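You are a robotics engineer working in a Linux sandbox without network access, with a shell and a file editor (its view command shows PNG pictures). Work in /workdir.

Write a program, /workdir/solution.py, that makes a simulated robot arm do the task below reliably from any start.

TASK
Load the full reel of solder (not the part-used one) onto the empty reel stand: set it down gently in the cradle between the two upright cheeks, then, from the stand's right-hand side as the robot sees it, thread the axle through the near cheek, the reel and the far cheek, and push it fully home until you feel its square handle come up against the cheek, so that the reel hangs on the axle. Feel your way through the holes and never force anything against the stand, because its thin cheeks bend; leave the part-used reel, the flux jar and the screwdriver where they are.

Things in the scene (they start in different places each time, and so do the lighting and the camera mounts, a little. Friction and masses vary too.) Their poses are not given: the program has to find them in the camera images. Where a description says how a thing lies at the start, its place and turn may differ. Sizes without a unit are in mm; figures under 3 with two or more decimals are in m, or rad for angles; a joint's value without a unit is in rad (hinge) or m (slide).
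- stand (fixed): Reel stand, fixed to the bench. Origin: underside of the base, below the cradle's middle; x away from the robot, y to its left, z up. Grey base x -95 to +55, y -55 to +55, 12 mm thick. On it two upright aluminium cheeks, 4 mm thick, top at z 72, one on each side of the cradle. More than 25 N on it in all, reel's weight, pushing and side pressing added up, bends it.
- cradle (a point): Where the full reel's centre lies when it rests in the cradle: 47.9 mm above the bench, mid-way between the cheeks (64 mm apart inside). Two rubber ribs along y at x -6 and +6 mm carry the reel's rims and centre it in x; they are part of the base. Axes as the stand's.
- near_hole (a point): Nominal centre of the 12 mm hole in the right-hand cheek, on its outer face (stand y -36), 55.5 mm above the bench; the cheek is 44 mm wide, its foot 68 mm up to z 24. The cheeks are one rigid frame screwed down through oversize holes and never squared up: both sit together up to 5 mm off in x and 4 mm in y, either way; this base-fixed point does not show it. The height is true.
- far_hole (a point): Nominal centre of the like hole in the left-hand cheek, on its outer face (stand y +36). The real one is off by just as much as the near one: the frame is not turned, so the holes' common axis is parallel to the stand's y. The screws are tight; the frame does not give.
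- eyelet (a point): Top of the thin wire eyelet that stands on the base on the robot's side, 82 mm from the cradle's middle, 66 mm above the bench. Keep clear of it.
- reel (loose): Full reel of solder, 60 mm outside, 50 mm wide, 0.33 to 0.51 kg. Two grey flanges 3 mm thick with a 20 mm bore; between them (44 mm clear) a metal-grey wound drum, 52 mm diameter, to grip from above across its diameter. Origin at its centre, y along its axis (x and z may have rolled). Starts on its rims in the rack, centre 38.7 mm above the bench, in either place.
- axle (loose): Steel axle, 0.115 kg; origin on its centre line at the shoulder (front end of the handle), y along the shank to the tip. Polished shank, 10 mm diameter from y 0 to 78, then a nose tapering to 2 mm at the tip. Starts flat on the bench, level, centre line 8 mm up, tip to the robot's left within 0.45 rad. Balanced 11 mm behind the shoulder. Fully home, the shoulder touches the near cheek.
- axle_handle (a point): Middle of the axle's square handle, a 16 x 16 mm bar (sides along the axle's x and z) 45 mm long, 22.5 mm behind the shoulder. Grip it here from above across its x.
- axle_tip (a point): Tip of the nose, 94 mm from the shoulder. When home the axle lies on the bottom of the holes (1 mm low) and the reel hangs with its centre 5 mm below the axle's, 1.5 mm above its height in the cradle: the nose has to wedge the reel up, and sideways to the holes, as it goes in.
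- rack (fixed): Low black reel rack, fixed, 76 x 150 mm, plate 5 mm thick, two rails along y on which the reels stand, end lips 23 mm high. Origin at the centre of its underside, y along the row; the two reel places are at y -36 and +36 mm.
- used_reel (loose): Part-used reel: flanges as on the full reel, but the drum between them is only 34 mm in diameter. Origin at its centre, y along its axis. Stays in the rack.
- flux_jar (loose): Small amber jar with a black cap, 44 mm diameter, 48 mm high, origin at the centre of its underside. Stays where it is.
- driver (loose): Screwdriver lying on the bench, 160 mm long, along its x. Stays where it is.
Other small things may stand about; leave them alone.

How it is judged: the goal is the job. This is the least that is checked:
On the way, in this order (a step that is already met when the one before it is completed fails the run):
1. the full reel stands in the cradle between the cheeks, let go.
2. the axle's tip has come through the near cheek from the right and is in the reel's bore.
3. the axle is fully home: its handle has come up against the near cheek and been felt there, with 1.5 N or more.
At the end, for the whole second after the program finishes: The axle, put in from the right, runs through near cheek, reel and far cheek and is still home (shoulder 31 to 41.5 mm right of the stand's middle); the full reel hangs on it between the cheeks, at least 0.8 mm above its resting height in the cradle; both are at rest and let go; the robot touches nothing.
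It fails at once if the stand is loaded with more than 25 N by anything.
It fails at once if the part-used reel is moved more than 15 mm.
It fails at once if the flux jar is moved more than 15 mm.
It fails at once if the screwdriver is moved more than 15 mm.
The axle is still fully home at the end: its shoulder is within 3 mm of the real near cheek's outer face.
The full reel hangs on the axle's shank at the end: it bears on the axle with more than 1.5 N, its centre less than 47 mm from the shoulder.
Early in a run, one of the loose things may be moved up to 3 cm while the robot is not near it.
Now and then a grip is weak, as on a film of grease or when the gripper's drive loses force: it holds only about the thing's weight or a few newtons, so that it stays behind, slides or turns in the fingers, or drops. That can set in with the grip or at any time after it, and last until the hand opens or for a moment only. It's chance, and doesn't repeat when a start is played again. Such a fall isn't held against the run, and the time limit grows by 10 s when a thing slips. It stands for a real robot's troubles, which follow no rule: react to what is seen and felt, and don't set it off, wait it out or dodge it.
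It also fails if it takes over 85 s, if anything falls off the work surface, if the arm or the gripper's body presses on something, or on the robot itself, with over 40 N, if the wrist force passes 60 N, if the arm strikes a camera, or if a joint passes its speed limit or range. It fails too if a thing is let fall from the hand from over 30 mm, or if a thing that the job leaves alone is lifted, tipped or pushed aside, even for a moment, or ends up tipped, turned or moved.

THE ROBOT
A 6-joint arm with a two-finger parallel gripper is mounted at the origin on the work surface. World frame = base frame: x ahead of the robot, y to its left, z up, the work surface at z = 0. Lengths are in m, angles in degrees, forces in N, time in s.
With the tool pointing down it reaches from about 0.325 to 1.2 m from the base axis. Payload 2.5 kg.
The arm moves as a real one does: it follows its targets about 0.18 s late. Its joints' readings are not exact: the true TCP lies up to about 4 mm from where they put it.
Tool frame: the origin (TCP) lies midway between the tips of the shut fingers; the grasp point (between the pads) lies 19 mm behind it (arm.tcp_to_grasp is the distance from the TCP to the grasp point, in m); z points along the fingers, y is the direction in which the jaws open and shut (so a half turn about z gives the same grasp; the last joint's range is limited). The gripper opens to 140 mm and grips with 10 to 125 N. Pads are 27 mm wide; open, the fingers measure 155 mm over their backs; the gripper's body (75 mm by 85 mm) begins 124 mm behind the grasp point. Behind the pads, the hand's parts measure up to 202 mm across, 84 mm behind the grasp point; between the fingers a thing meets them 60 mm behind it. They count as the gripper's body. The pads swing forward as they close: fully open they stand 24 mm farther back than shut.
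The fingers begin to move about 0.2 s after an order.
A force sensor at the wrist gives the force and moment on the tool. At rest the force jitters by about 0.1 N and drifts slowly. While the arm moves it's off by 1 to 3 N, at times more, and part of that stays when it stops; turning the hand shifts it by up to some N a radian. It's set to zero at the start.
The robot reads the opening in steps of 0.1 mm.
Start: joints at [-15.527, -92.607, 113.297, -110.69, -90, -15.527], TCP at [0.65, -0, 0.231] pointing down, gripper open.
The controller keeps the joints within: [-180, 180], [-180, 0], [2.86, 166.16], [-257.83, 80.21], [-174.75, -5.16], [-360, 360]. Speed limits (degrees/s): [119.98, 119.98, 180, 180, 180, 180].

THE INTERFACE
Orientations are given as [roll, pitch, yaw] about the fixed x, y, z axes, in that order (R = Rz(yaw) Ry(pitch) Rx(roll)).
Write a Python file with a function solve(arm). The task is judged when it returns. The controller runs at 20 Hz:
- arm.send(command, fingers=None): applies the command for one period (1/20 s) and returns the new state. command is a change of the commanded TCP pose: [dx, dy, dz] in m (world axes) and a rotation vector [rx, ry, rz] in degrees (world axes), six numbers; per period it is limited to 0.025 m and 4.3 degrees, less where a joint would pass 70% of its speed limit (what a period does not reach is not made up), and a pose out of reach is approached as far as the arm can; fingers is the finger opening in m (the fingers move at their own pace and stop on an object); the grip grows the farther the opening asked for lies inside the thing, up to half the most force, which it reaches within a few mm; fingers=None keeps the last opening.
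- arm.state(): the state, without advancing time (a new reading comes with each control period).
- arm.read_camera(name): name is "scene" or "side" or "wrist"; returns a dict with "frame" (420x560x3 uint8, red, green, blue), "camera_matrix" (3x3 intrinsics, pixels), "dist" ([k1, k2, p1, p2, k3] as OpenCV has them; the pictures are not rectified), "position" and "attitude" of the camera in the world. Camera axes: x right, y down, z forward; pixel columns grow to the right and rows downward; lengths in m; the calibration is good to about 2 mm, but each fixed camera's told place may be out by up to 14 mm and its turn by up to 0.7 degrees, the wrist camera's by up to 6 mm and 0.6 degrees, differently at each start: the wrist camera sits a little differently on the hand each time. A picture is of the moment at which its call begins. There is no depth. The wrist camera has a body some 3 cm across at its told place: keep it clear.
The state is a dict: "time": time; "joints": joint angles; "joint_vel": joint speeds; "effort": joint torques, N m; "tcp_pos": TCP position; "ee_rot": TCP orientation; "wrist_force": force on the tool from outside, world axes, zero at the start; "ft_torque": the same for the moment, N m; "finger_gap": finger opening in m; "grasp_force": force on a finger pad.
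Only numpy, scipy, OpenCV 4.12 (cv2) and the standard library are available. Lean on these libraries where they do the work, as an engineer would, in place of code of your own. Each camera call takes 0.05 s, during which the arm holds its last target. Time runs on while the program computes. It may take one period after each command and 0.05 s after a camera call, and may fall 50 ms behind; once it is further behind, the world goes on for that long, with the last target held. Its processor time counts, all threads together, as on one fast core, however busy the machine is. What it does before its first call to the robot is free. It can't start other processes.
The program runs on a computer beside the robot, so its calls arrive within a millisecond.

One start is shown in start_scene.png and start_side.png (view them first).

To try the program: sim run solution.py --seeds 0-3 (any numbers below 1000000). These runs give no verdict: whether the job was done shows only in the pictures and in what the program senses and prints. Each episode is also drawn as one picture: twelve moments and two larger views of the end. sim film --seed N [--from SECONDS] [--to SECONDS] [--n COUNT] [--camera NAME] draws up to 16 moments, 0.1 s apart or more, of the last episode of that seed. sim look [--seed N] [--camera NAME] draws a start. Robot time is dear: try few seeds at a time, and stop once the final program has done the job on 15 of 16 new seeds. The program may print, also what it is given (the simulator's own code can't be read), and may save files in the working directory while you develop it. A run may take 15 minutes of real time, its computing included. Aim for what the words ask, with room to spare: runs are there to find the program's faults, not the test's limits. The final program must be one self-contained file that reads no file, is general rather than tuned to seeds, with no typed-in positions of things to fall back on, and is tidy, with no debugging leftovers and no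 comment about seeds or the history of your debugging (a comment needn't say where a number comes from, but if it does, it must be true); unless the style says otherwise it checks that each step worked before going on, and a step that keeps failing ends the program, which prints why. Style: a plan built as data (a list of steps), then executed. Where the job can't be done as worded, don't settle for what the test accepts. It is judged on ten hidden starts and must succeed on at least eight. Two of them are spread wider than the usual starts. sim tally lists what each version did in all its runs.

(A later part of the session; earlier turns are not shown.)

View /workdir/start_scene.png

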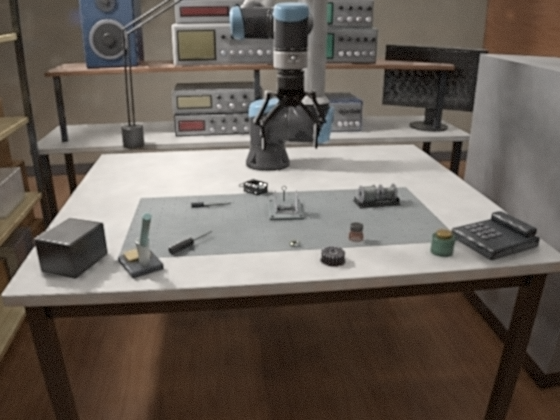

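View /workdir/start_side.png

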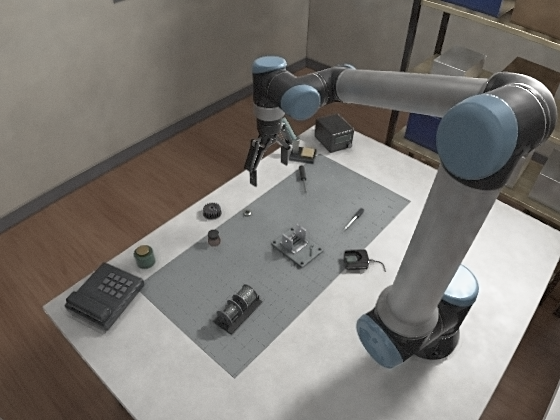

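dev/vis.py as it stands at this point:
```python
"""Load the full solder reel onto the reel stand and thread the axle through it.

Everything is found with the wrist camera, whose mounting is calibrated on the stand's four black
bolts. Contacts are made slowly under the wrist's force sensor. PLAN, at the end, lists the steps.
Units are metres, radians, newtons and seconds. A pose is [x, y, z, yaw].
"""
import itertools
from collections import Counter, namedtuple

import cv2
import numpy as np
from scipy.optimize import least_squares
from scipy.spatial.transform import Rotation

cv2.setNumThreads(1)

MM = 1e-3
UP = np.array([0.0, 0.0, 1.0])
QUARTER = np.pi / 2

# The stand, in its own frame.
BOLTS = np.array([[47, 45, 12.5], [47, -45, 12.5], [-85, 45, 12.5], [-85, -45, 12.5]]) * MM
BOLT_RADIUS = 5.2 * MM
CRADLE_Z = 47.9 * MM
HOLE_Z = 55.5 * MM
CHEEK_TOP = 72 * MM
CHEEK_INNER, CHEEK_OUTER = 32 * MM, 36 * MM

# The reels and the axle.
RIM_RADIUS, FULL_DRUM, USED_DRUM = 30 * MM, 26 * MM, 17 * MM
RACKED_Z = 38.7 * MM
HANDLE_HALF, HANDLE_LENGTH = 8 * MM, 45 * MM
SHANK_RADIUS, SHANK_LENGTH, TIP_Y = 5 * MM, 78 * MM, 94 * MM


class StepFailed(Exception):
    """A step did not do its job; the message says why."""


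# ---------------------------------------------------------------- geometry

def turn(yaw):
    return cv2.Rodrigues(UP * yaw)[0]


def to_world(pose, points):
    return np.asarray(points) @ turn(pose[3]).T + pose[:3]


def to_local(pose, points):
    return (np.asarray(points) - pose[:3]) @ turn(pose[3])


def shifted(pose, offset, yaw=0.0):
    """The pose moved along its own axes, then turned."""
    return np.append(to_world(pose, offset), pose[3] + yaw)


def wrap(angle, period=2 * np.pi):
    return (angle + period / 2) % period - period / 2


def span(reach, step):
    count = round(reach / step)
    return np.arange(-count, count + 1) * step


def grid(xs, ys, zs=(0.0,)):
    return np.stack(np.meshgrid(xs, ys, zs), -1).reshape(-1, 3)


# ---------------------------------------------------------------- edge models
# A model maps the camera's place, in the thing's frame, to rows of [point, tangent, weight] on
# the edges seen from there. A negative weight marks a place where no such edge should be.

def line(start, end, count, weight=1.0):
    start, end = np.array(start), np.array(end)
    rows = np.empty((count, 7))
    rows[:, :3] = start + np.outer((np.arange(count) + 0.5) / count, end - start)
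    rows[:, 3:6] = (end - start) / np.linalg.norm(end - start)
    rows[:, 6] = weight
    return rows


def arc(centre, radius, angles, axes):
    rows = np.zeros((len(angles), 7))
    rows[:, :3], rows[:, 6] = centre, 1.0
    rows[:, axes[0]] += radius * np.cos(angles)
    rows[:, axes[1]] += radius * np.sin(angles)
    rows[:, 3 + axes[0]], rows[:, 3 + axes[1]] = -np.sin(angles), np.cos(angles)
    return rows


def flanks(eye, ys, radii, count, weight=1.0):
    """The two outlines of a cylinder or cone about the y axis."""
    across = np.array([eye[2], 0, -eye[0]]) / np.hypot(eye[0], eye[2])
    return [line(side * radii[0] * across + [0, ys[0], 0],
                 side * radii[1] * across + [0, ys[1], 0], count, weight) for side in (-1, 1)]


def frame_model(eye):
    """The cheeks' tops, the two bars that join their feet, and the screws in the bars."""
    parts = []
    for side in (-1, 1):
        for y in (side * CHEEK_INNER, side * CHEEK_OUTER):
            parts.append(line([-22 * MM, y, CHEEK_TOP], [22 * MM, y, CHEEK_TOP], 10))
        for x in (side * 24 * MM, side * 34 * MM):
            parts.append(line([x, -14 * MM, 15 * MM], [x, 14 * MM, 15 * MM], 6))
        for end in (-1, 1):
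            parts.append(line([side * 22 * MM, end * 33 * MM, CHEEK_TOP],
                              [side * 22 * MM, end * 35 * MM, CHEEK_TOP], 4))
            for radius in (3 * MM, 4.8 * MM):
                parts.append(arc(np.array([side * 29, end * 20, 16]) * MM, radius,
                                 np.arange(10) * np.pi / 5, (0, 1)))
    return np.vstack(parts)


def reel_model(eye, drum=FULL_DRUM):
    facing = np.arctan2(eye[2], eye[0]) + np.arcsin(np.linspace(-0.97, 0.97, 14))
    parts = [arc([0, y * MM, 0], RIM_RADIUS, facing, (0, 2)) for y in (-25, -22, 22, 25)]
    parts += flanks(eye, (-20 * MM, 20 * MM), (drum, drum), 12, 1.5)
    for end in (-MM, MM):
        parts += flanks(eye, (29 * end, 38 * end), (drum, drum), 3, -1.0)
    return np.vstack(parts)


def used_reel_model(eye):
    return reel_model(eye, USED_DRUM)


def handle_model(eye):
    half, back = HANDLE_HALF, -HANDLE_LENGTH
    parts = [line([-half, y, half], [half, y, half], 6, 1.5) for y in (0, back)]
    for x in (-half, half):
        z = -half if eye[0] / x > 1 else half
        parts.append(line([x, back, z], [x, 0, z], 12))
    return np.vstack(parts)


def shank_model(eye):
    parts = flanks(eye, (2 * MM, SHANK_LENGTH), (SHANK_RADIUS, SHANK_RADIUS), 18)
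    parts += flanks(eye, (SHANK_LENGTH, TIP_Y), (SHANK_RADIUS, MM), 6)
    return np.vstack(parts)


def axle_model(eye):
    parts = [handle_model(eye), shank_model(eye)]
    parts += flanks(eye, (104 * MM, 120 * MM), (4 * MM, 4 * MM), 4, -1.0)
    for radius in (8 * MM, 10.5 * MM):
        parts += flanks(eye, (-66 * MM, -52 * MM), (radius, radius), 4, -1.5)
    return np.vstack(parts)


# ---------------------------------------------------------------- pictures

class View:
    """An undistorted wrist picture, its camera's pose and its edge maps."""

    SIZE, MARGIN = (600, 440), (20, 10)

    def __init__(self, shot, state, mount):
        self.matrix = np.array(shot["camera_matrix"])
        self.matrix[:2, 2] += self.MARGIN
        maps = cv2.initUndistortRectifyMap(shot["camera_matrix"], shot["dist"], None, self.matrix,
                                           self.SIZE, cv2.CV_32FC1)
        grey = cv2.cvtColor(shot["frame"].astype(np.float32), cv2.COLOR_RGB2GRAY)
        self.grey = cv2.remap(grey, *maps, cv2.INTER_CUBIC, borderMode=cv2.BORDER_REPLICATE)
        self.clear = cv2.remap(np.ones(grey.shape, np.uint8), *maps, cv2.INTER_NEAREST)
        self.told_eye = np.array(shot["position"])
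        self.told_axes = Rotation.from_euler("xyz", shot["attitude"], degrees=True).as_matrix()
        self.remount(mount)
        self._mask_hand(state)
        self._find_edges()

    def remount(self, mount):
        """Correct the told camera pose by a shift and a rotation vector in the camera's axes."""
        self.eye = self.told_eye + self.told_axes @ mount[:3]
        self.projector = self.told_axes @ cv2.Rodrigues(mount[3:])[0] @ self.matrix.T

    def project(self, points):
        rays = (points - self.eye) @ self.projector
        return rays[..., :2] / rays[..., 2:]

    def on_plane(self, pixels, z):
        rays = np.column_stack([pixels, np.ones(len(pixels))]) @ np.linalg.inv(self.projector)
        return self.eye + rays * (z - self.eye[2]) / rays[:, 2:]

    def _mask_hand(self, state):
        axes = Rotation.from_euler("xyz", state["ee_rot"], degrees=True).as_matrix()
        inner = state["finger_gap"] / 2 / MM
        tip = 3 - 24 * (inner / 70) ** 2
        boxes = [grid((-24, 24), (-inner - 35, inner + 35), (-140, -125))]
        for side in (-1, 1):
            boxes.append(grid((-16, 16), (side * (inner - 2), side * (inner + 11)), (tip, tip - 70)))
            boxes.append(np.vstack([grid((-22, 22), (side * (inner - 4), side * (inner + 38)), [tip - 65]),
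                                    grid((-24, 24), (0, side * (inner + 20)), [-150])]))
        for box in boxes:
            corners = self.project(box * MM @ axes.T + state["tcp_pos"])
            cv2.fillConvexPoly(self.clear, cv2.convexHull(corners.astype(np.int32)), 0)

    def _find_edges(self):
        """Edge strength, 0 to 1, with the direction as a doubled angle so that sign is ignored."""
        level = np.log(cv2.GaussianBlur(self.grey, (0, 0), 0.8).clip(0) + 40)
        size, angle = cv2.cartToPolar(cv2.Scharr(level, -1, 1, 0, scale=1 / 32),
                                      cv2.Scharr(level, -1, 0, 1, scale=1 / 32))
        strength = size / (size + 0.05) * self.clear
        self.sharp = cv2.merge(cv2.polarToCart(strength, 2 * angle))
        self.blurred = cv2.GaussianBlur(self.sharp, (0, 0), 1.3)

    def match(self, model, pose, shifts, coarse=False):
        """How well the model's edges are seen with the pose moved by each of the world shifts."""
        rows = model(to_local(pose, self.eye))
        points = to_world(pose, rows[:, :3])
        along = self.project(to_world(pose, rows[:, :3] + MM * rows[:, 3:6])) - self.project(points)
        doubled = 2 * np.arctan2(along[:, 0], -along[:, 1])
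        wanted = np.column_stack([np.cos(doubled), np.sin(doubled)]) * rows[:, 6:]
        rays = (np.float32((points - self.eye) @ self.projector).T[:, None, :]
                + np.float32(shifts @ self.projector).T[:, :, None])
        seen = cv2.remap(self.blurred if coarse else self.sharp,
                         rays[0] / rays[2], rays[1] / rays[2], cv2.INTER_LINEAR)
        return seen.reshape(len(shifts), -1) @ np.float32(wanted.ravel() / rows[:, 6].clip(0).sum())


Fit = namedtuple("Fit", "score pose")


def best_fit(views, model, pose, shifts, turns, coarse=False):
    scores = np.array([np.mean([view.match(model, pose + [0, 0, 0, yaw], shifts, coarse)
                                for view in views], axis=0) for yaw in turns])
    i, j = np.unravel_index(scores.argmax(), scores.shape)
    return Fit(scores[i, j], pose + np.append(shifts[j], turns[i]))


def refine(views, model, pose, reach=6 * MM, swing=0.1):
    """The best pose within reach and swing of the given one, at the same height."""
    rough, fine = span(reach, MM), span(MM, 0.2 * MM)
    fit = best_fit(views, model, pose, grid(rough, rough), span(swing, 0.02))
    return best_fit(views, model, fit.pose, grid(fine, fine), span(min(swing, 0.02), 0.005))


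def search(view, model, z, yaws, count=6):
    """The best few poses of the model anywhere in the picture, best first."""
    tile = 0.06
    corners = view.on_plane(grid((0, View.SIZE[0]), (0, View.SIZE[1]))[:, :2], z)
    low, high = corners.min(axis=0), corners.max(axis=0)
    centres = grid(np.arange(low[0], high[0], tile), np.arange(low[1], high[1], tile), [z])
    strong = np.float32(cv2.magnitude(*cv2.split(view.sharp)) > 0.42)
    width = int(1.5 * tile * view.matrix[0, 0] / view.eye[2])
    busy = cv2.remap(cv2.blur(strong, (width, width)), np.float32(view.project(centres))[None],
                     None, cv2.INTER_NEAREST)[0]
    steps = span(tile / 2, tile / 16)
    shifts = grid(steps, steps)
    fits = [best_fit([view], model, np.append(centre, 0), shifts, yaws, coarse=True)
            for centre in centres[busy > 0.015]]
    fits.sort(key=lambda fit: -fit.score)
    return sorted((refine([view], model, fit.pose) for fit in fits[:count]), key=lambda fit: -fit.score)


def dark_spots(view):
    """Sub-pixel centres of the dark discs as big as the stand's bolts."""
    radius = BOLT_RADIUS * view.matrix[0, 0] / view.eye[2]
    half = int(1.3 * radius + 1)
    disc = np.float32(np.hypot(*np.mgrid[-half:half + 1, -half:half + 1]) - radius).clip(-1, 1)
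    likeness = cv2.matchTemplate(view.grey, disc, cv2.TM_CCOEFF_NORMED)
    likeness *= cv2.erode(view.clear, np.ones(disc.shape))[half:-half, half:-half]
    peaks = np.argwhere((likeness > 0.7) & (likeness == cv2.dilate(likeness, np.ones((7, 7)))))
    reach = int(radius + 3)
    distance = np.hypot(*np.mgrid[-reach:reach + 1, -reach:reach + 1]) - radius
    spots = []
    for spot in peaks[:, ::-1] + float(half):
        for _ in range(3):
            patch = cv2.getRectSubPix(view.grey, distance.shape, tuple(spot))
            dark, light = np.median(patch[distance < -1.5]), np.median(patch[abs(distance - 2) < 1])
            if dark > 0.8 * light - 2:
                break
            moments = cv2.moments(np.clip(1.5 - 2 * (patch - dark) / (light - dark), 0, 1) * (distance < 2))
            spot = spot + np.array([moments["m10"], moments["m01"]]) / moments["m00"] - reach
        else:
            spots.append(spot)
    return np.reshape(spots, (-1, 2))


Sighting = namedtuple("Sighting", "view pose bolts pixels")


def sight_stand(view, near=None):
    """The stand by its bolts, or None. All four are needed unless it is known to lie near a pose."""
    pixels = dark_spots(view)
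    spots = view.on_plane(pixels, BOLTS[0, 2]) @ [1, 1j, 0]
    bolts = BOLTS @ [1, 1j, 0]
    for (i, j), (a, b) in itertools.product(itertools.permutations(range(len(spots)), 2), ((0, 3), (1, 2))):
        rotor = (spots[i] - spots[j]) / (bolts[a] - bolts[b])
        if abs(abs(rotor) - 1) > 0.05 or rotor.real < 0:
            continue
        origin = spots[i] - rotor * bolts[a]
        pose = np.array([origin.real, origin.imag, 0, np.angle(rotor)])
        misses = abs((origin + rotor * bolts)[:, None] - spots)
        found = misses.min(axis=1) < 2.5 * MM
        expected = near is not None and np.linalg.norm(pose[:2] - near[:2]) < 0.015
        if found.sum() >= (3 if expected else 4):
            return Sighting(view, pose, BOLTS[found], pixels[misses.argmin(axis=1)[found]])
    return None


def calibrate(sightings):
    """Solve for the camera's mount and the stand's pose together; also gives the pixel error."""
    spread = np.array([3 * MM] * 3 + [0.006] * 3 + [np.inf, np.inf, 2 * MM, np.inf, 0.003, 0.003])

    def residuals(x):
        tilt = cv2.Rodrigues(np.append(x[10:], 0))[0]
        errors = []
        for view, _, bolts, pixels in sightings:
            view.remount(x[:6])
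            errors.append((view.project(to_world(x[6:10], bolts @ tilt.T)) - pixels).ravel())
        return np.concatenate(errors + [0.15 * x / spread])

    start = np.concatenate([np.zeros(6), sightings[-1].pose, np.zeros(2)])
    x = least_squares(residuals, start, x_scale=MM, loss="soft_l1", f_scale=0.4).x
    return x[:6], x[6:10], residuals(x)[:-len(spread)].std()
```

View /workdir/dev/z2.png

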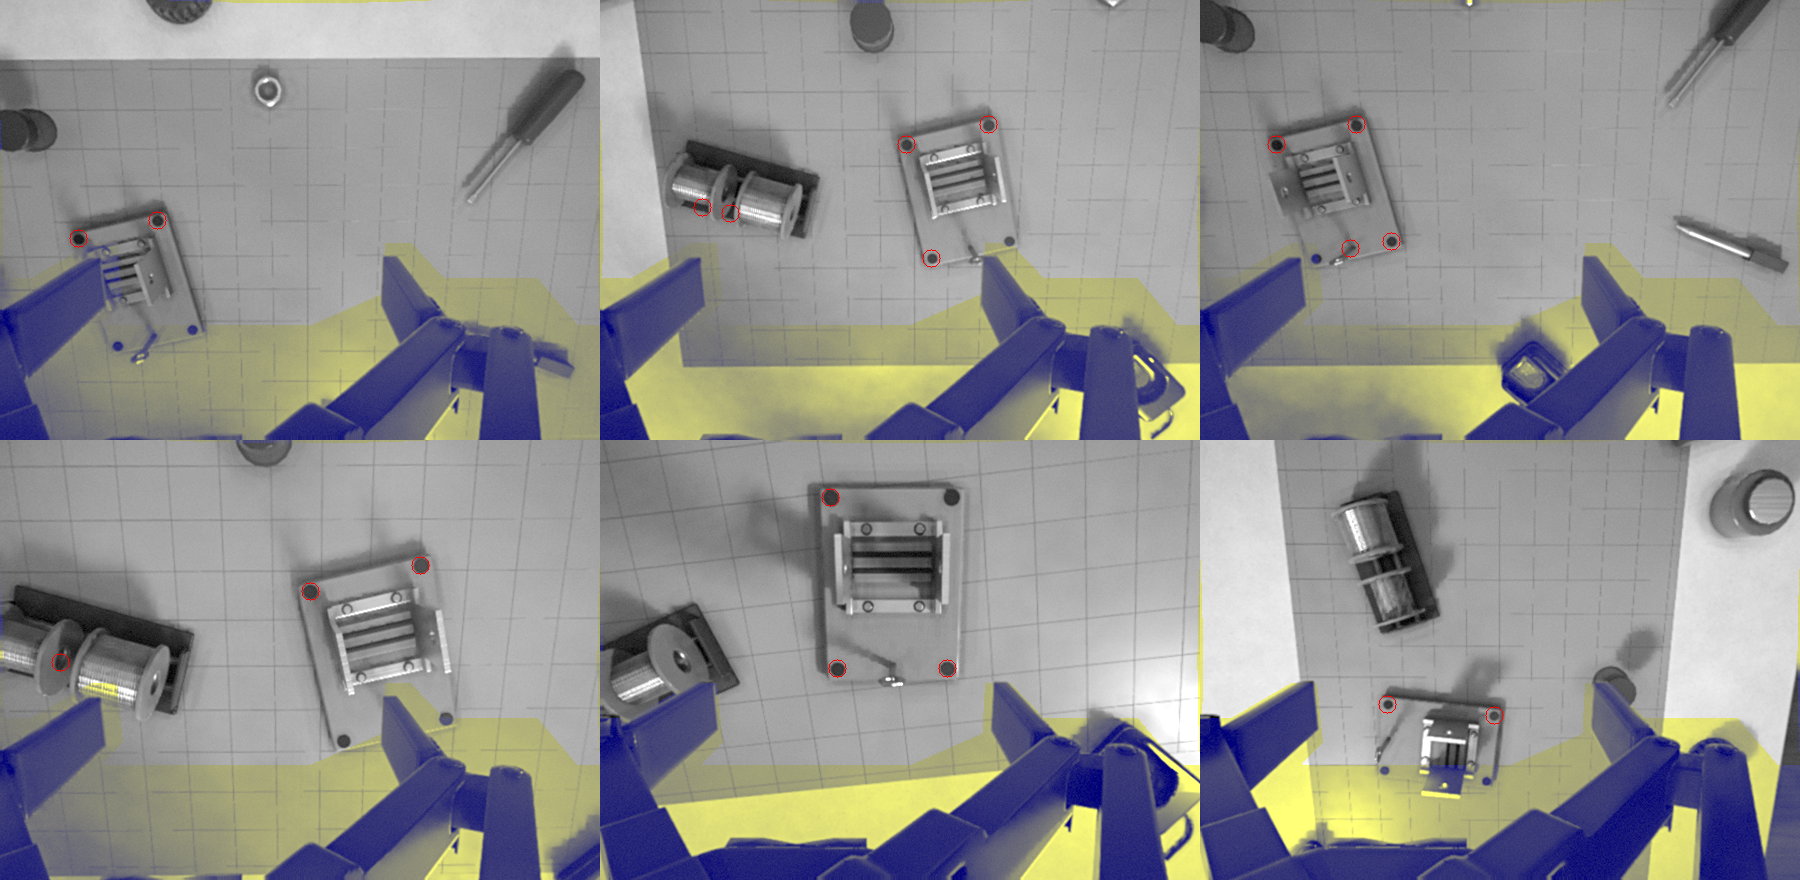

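```bash
cd /workdir/dev; python3 - <<'E'
s=open('vis.py').read()
a=s.index('        boxes = [grid((-24');b=s.index('        for box in boxes')
s=s[:a]+'''        boxes = [grid((-30, 30), (-inner - 35, inner + 35), (-155, -145))]
        for side in (-1, 1):
            boxes.append(grid((-15, 15), (side * (inner - 2), side * (inner + 10)), (tip, tip - 70)))
            boxes.append(np.vstack([grid((-19, 19), (side * inner, side * (inner + 35)), [tip - 70]),
                                    grid((-20, 20), (0, side * (inner + 10)), [-150])]))
'''+s[b:]
a=s.index('    radius = BOLT_RADIUS * view');b=s.index('        for _ in range(3):')
s=s[:a]+'''    usual = BOLT_RADIUS * view.matrix[0, 0] / view.eye[2]
    likeness = np.zeros_like(view.grey)
    for radius in (0.95 * usual, 1.15 * usual):
        half = int(1.3 * radius + 1)
        disc = np.float32(np.hypot(*np.mgrid[-half:half + 1, -half:half + 1]) - radius).clip(-1, 1)
        likeness = np.maximum(likeness, np.pad(cv2.matchTemplate(view.grey, disc, cv2.TM_CCOEFF_NORMED), half))
    likeness *= cv2.erode(view.clear, np.ones(disc.shape))
    peaks = np.argwhere((likeness > 0.65) & (likeness == cv2.dilate(likeness, np.ones((7, 7)))))
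    spots = []
    for spot in np.float64(peaks[:, ::-1]):
        depth = (view.on_plane([spot], BOLTS[0, 2])[0] - view.eye) @ view.projector[:, 2]
        radius = BOLT_RADIUS * view.matrix[0, 0] / depth
        reach = int(radius + 3)
        distance = np.hypot(*np.mgrid[-reach:reach + 1, -reach:reach + 1]) - radius
'''+s[b:]
s=s.replace('BOLT_RADIUS = 5.2','BOLT_RADIUS = 5')
open('vis.py','w').write(s)
E
OMP_NUM_THREADS=1 python3 tv.py && cp z.png z3.png
```

View /workdir/dev/z3.png

```text
data/e2_1799216019152.pkl 5 [-0.0019  0.002   0.0014 -0.007   0.0008 -0.0021] [ 0.5258  0.1161  0.0004 -0.108 ] 0.17674718797961603 0.09850072860717773 0.06841921806335449 0.02333521842956543
  frame 0.54545397 [-4.5085 -1.0925  0.    ]
  frame 0.52877724 [-5.0619 -1.5548  0.    ]
  frame 0.49405712 [-4.8846 -1.3344  0.    ]
   reel_model 5 0.30s 0.473 [0.4644 0.3047 0.0391 0.29  ] ['0.44@75', '0.38@188', '0.32@72', '0.30@405']
   reel_model 6 0.18s 0.456 [0.4705 0.3073 0.0391 0.315 ] ['0.42@9', '0.39@72', '0.35@73', '0.20@124', '0.20@56']
   axle_model 7 0.49s 0.492 [ 0.4789 -0.3721  0.0084  0.15  ] ['0.41@14', '0.38@15', '0.30@336', '0.29@56', '0.27@61']
   axle_model 8 0.23s 0.455 [ 0.4818 -0.3687  0.0084  0.175 ] ['0.33@8', '0.29@26', '0.24@319', '0.23@321']
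data/e2_1799216019214.pkl 5 [-0.0009  0.0002 -0.0006 -0.0028  0.0041  0.0031] [ 0.682   0.0106 -0.0003 -0.2045] 0.14104012508042707 0.08492493629455566 0.06719446182250977 0.019215822219848633
  frame 0.57877606 [ 1.1823 -0.776   0.    ]
  frame 0.5050373 [ 0.6354 -1.0937  0.    ]
  frame 0.5511221 [ 0.8312 -1.0531  0.    ]
   reel_model 5 0.25s 0.478 [0.6296 0.3087 0.0384 0.03  ] ['0.44@72', '0.38@70', '0.27@251', '0.25@19', '0.19@63']
   reel_model 6 0.16s 0.544 [0.6288 0.3092 0.0384 0.03  ] ['0.30@72', '0.26@20', '0.24@70', '0.20@61', '0.11@117']
   axle_model 7 0.51s 0.436 [ 0.5057 -0.3818  0.0077  0.2   ] ['0.35@251', '0.34@253', '0.31@241', '0.30@299']
   axle_model 8 0.22s 0.428 [ 0.5082 -0.3816  0.0077  0.2   ] ['0.36@278', '0.32@241', '0.29@241', '0.21@300']
data/e2_1799216019257.pkl 5 [-0.0011 -0.0021  0.0039 -0.0031  0.006  -0.0021] [0.5682 0.0383 0.0018 0.0467] 0.1502985368874484 0.05862593650817871 0.06497955322265625 0.021136999130249023
  frame 0.5860787 [-4.033  -0.6122  0.    ]
  frame 0.57523173 [-4.4326 -0.5935  0.    ]
  frame 0.53628916 [-4.4232 -0.3937  0.    ]
   reel_model 5 0.30s 0.562 [ 0.5509  0.2917  0.0405 -0.225 ] ['0.45@73', '0.26@329', '0.26@327', '0.22@302', '0.22@302']
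   reel_model 6 0.18s 0.550 [ 0.5502  0.2924  0.0405 -0.23  ] ['0.45@72', '0.26@74', '0.22@21', '0.21@83', '0.18@128']
   axle_model 7 0.46s 0.408 [ 0.5701 -0.3351  0.0098  0.09  ] ['0.32@214', '0.27@251']
   axle_model 8 0.19s 0.380 [ 0.57   -0.3341  0.0098  0.095 ] ['0.26@210', '0.24@214', '0.24@213', '0.22@215', '0.21@45']
Traceback (most recent call last):
  File "/workdir/dev/tv.py", line 17, in <module>
    S=[s for s in map(sight_stand,V) if s];t2=time.time(); m,st,e=calibrate(S); print(f,len(S),m,st,e,t1-t,t2-t1,time.time()-t2)
                                                                  ~~~~~~~~~^^^
  File "/workdir/dev/vis.py", line 321, in calibrate
    start = np.concatenate([np.zeros(6), sightings[-1].pose, np.zeros(2)])
                                         ~~~~~~~~~^^^^
IndexError: list index out of range
```

```text
The path /workdir/dev/z3.png does not exist. Please provide a valid path.
```

```bash
cd /workdir/dev; python3 - <<'E'
s=open('vis.py').read()
a=s.index('def sight_stand');b=s.index('def calibrate')
s=s[:a]+'''def sight_stand(view):
    """The stand, from three or four bolts with the cheeks' frame between them, or None."""
    pixels = dark_spots(view)
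    spots = view.on_plane(pixels, BOLTS[0, 2]) @ [1, 1j, 0]
    bolts = BOLTS @ [1, 1j, 0]
    play = span(8 * MM, MM)
    best, best_score = None, 0.2
    for (i, j), (a, b) in itertools.product(itertools.permutations(range(len(spots)), 2), ((0, 3), (1, 2))):
        rotor = (spots[i] - spots[j]) / (bolts[a] - bolts[b])
        if abs(abs(rotor) - 1) > 0.05 or rotor.real < 0:
            continue
        origin = spots[i] - rotor * bolts[a]
        misses = abs((origin + rotor * bolts)[:, None] - spots)
        found = misses.min(axis=1) < 2 * MM
        if found.sum() < 3:
            continue
        pose = np.array([origin.real, origin.imag, 0, np.angle(rotor)])
        score = best_fit([view], frame_model, pose, grid(play, play), [0.0]).score
        if score > best_score:
            best, best_score = Sighting(view, pose, BOLTS[found], pixels[misses.argmin(axis=1)[found]]), score
    return best


'''+s[b:]
open('vis.py','w').write(s)
E
OMP_NUM_THREADS=1 python3 tv.py | tail -15 && cp z.png z3.png
```

View /workdir/dev/z3.png

```text
data/ex_1799214014837.pkl 3 [-0.     -0.0004  0.0018 -0.0009  0.0005  0.0012] [0.5682 0.162  0.0008 0.2288] 0.32265205294254445 0.04314231872558594 0.055820465087890625 0.009273290634155273
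   reel_model 1 0.21s 0.409 [ 0.5431  0.3644  0.0395 -0.34  ] ['0.33@69', '0.31@69', '0.31@65', '0.29@194', '0.27@189']
   reel_model 6 0.15s 0.410 [ 0.5422  0.361   0.0395 -0.265 ] ['0.34@192', '0.34@192', '0.34@192', '0.33@191', '0.28@19']
   axle_model 3 0.28s 0.488 [ 0.4739 -0.3152  0.0088 -0.375 ] ['0.40@18', '0.36@16', '0.22@34', '0.19@244', '0.16@280']
   axle_model 4 0.24s 0.376 [ 0.4772 -0.3159  0.0088 -0.38  ] ['0.27@31', '0.26@33', '0.26@15', '0.26@15']
data/ex_1799214015027.pkl 4 [ 0.      0.     -0.0001 -0.0043 -0.0028 -0.0056] [ 0.553  -0.0322 -0.     -0.2028] 0.36403137497029775 0.04502534866333008 0.060151100158691406 0.010833501815795898
   reel_model 1 0.20s 0.434 [0.5062 0.2068 0.0387 0.09  ] ['0.41@13', '0.40@73', '0.38@74', '0.29@233', '0.20@273']
   reel_model 6 0.15s 0.441 [0.5024 0.2794 0.0387 0.085 ] ['0.37@73', '0.36@73', '0.16@271', '0.15@202']
   axle_model 3 0.36s 0.487 [ 0.4862 -0.2361  0.008   0.47  ] ['0.27@219', '0.26@227', '0.24@211', '0.24@211']
   axle_model 4 0.26s 0.457 [ 0.488  -0.2397  0.008   0.475 ] ['0.23@19', '0.23@19', '0.22@215', '0.22@222']
data/ex_1799214015143.pkl 4 [ 0.     -0.0003  0.0014 -0.0017  0.0085  0.0045] [ 0.556  -0.0606  0.0006 -0.2387] 0.3723600083708551 0.048558950424194336 0.06472325325012207 0.01699209213256836
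   reel_model 1 0.21s 0.499 [0.522  0.2293 0.0393 0.265 ] ['0.41@73', '0.36@75', '0.36@75', '0.36@75']
   reel_model 6 0.13s 0.466 [0.5304 0.2312 0.0393 0.25  ] ['0.41@12', '0.40@74', '0.40@74', '0.28@29', '0.28@33']
   axle_model 3 0.36s 0.494 [ 0.5722 -0.2735  0.0086  0.23  ] ['0.24@245', '0.24@17', '0.21@196', '0.19@150']
   axle_model 4 0.28s 0.450 [ 0.5713 -0.2733  0.0086  0.22  ] ['0.25@26', '0.21@239', '0.20@196', '0.20@204', '0.17@147']
```

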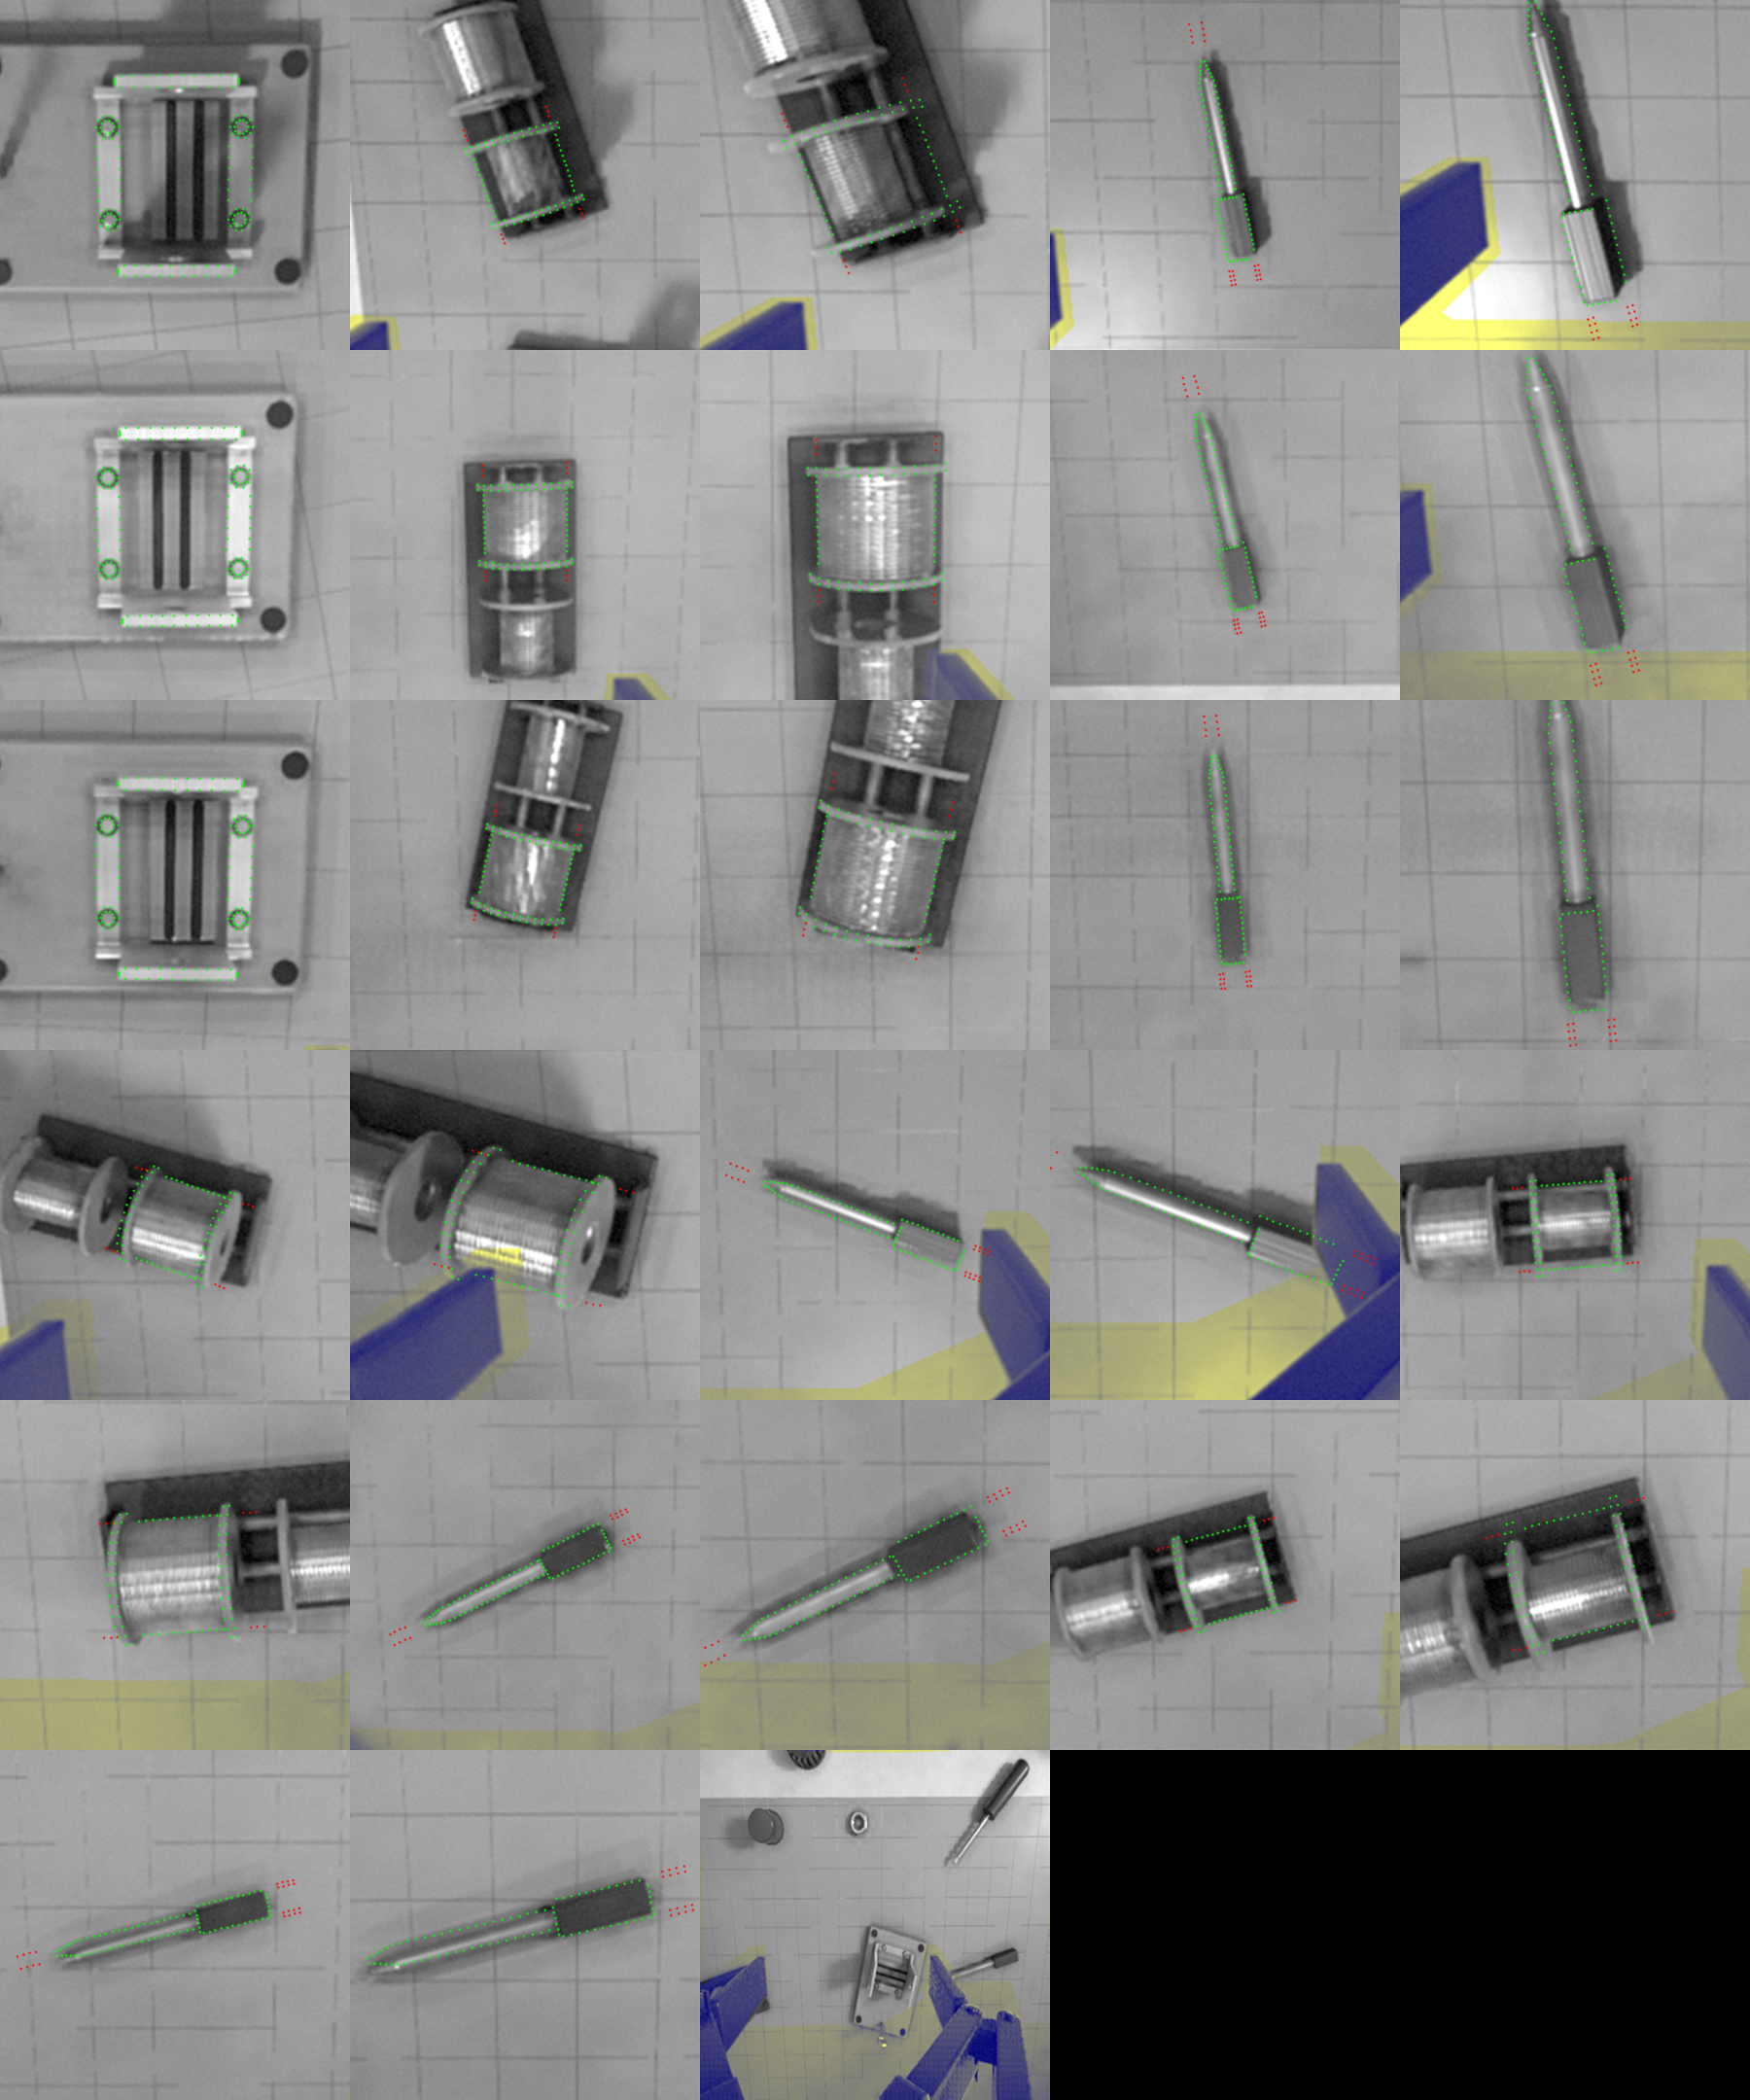

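```bash
cd /workdir/dev; cat > ctl.py <<'E'


# ---------------------------------------------------------------- the arm
PERIOD = 0.05
class Hand:
    def __init__(self, arm):
        self.arm = arm
        self.state = arm.state()
        self.target = self.pose
        self.mount = np.zeros(6)
    @property
    def pose(self):
        return np.append(self.state["tcp_pos"], np.radians(self.state["ee_rot"][2]) - QUARTER)
    @property
    def force(self): return np.array(self.state["wrist_force"])
    def step(self, target=None, fingers=None):
        change = np.zeros(4) if target is None else target - self.target
        self.state = self.arm.send([*change[:3], 0, 0, np.degrees(change[3])], fingers)
        self.target = self.target + change
    def move(self, goal, speed=0.4, settle=0.3*MM):
        start, change = self.target, goal - self.target
        length = np.linalg.norm(change[:3])
        time = max(1.5 * length / speed, np.sqrt(6 * length / 1.5), 1.5 * abs(change[3]) / 1.45, 0.2)
        for u in np.linspace(0, 1, int(time / PERIOD) + 2)[1:]:
            self.step(start + change * u * u * (3 - 2 * u))
        for _ in range(20):
            off = self.target - self.pose
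            if np.linalg.norm(off[:3]) + 0.1 * abs(wrap(off[3])) < settle: break
            self.step()
    def fingers(self, gap):
        self.step(fingers=gap); g=[]
        for i in range(50):
            self.step(); g.append(self.state['finger_gap'])
            if i>6 and np.ptp(g[-4:])<.25*MM: break
    def tare(self,n=4):
        f=[]
        for _ in range(n): self.step(); f.append(self.force)
        return np.mean(f,0)
    def look(self):
        shot = self.arm.read_camera("wrist")
        return View(shot, self.state, self.mount)
    def feel_down(self, depth, speed, force):
        zero=self.tare(); z=self.target[2]-depth
        while self.target[2]>z:
            self.step(self.target-[0,0,speed*PERIOD,0])
            if (self.force-zero)[2]>force:
                t=self.target.copy();t[2]=self.pose[2];self.step(t);return t[2]
        raise StepFailed('no contact')
def at(p,z): return np.array([p[0],p[1],z,p[3]])
EYE=np.array([.024,.0745,0])
def solve(arm):
    h=Hand(arm); T=lambda *a: print('%.1f'%h.state['time'],*a)
    h.move(h.target+[-.09,.05,.1,0]); S=[sight_stand(h.look())]; st=S[0].pose
    for yaw in (-2.1,0):
        h.move(at(shifted(shifted(st,[-.01,0,0],yaw),[-.024,-.06,0]),.11),settle=.15*MM); S.append(sight_stand(h.look()))
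    h.mount,st,e=calibrate(S); fr=refine([s.view for s in S[1:]],frame_model,st,7*MM,0); T(h.mount,st,e,fr.score,to_local(st,fr.pose[:3])); fr=fr.pose; z0=st[2]
    h.move(np.array([st[0]-.05,st[1]+.24,.28,0]),settle=MM); v=h.look()
    F=[f for f in search(v,reel_model,RACKED_Z+z0,span(.6,.15)) if np.linalg.norm(f.pose[:2]-st[:2])>.1]; r=F[0].pose
    for _ in range(2):
        h.move(at(shifted(r,[-.024,-.05,0]),.12)); v=h.look(); a=refine([v],reel_model,r,10*MM); b=refine([v],used_reel_model,r,10*MM); T('reel',a,b)
        if a.score>b.score: r=a.pose; break
        r=max((refine([v],reel_model,shifted(b.pose,[0,y,0]),10*MM) for y in (-.072,.072)),key=lambda f:f.score).pose
    h.step(fingers=.08); h.move(at(r,.09),settle=3*MM); h.move(at(r,r[2]-.019),.15); h.fingers(.04); T('gap',h.state['finger_gap'],h.state['grasp_force'])
    h.move(at(r,.1+z0),.2); h.look(); T(h.force)
    c=shifted(st,[0,to_local(st,fr[:3])[1]-.002,CRADLE_Z-.019])
    h.move(at(c,.1+z0),.3); h.look(); h.move(at(c,c[2]+.003),.1); z=h.feel_down(.008,.004,3); T('seat',z-c[2])
    h.tare(); h.fingers(.075); h.move(at(c,.11),.2); v=h.look(); a=refine([v],reel_model,at(c,CRADLE_Z+z0)); T(a.score,to_local(st,a.pose[:3]))
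    h.step(fingers=.14);h.move(np.array([.54,st[1]-.33,.28,0]),settle=MM); v=h.look(); a=search(v,axle_model,.008+z0,span(.6,.1))[0]; T(a)
    h.move(at(shifted(a.pose,[-.024,-.04,0]),.06)); v=h.look(); a=refine([v],axle_model,a.pose); T(a); a=a.pose
    g=shifted(a,[0,-.0225,0]); h.step(fingers=.04); h.move(at(g,.03)); h.fingers(.04); h.look(); h.move(at(g,z0+.004),.1); z=h.feel_down(.012,.005,2); T('bench',z-z0)
    h.move(at(g,z+.0025)); h.fingers(0); T('gap',h.state['finger_gap'],h.state['grasp_force']); h.look()
    zi=z+.0025+.0475
    h.move(at(g,zi),.2); h.look()
    home=at(shifted(fr,[0,-.036-.0225,0]),zi)
    h.move(shifted(home,[0,-.12,0]),.25); h.look(); h.move(shifted(home,[0,-.098,-.0005]),.1); h.look(); zero=h.tare(6); T('insert')
    R=turn(home[3]); q=to_local(home,h.target[:3]); n=0
    for i in range(500):
        f=(h.force-zero)@R
        v=(.004 if q[1]>-.004 else .008)*np.clip((9+f[1])/5,-1,1)
        d=np.sign(f)*np.clip(abs(f)-[2,0,4],0,5)*.0004; d[1]=v
        q=q+d*PERIOD; h.step(shifted(home,q))
        if i%60==59: h.look()
        n=n+1 if f[1]<-8 else 0
        if n>8: break
    T('end',q,f); h.look(); h.fingers(.04); h.move(at(h.target,.11),.2); h.look()
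E
cat > wrap.py <<'E'


_solve=solve
def solve(arm):
    import pickle,time,traceback
    np.set_printoptions(precision=4,suppress=True,linewidth=170)
    class A:
        tcp_to_grasp=arm.tcp_to_grasp; log=[]; shots=[]
        def state(s): return arm.state()
        def send(s,c,fingers=None):
            st=arm.send(c,fingers); s.log.append((c,fingers,st)); return st
        def read_camera(s,n):
            st=arm.state(); c=arm.read_camera(n); s.shots.append(dict(c,state=st,name=n)); return c
    a=A()
    try: _solve(a)
    except Exception: print(traceback.format_exc())
    finally:
        f='dev/data/r_%d.pkl'%(time.time()*1000%1e8); pickle.dump((a.log,a.shots),open(f,'wb')); print(f)
E
cat vis.py ctl.py wrap.py > t.py; cd ..; sim run dev/t.py --seeds 3-4; python3 -c "import matplotlib"
```

```text
seed 3: ran (51.29 s, 0.74 s of it while the program computed)
  peaks (forces smoothed over 0.04 s; joint_speed as a share of its limit): {'wrist_N': 12.01, 'joint_speed': 0.49}
  printed:
    5.5 [-0.0006 -0.0016  0.0039 -0.0018  0.0056 -0.0027] [0.5683 0.0382 0.0018 0.047 ] 0.0725255964320423 0.576218 [-0.0042 -0.0006  0.    ]
    8.8 reel Fit(score=np.float32(0.59283257), pose=array([ 0.5506,  0.2917,  0.0405, -0.245 ])) Fit(score=np.float32(0.35968196), pose=array([ 0.5598,  0.2891,  0.0405, -0.26  ]))
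    11.3 gap 0.049 62.42726503730832
    12.9 [-0.1259  0.0139 -3.9022]
    18.5 seat 0.00014632644405409082
    20.2 0.38049138 [ 0.     -0.002   0.0479]
    22.1 Fit(score=np.float32(0.3943288), pose=array([ 0.5709, -0.334 ,  0.0098,  0.095 ]))
    24.1 Fit(score=np.float32(0.3906222), pose=array([ 0.5697, -0.3354,  0.0098,  0.1   ]))
    27.6 bench -0.0003455220392460036
    28.5 gap 0.012375 63.417534828186035
    32.4 insert
    48.4 end [ 0.      0.0096 -0.0005] [-0.5391 -9.5005 -2.852 ]
    dev/data/r_16888573.pkl
seed 4: ran (48.5 s, 0.7 s of it while the program computed)
  peaks (forces smoothed over 0.04 s; joint_speed as a share of its limit): {'wrist_N': 13.76, 'joint_speed': 0.49}
  printed:
    5.5 [-0.0005  0.0003 -0.0007 -0.0025  0.0031  0.0039] [ 0.6821  0.0105 -0.0003 -0.2056] 0.06200784827194782 0.54633486 [ 0.001  -0.0008  0.    ]
    8.9 reel Fit(score=np.float32(0.5746492), pose=array([0.6286, 0.3091, 0.0384, 0.03  ])) Fit(score=np.float32(0.3580383), pose=array([0.6368, 0.3093, 0.0384, 0.07  ]))
    11.4 gap 0.049125 63.44549005385488
    13.0 [ 1.0437  0.3869 -4.3041]
    18.8 seat 0.00023788278088986842
    20.5 0.33315912 [-0.0011 -0.0024  0.0479]
    22.5 Fit(score=np.float32(0.41887254), pose=array([ 0.5056, -0.3815,  0.0077,  0.2   ]))
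    24.4 Fit(score=np.float32(0.32919753), pose=array([ 0.5048, -0.3847,  0.0077,  0.2   ]))
    27.6 bench 0.0016809236580883897
    28.5 gap 0.012375 63.34128499031067
    32.8 insert
    45.6 end [-0.0002 -0.0032 -0.0004] [ -1.8421 -10.0795   1.9669]
    dev/data/r_16888543.pkl
seed 3 drawn, picture: /workdir/pics/film_8_3.png
seed 4 drawn, picture: /workdir/pics/film_8_4.png
2 run
Traceback (most recent call last):
  File "<string>", line 1, in <module>
    import matplotlib
ModuleNotFoundError: No module named 'matplotlib'
```

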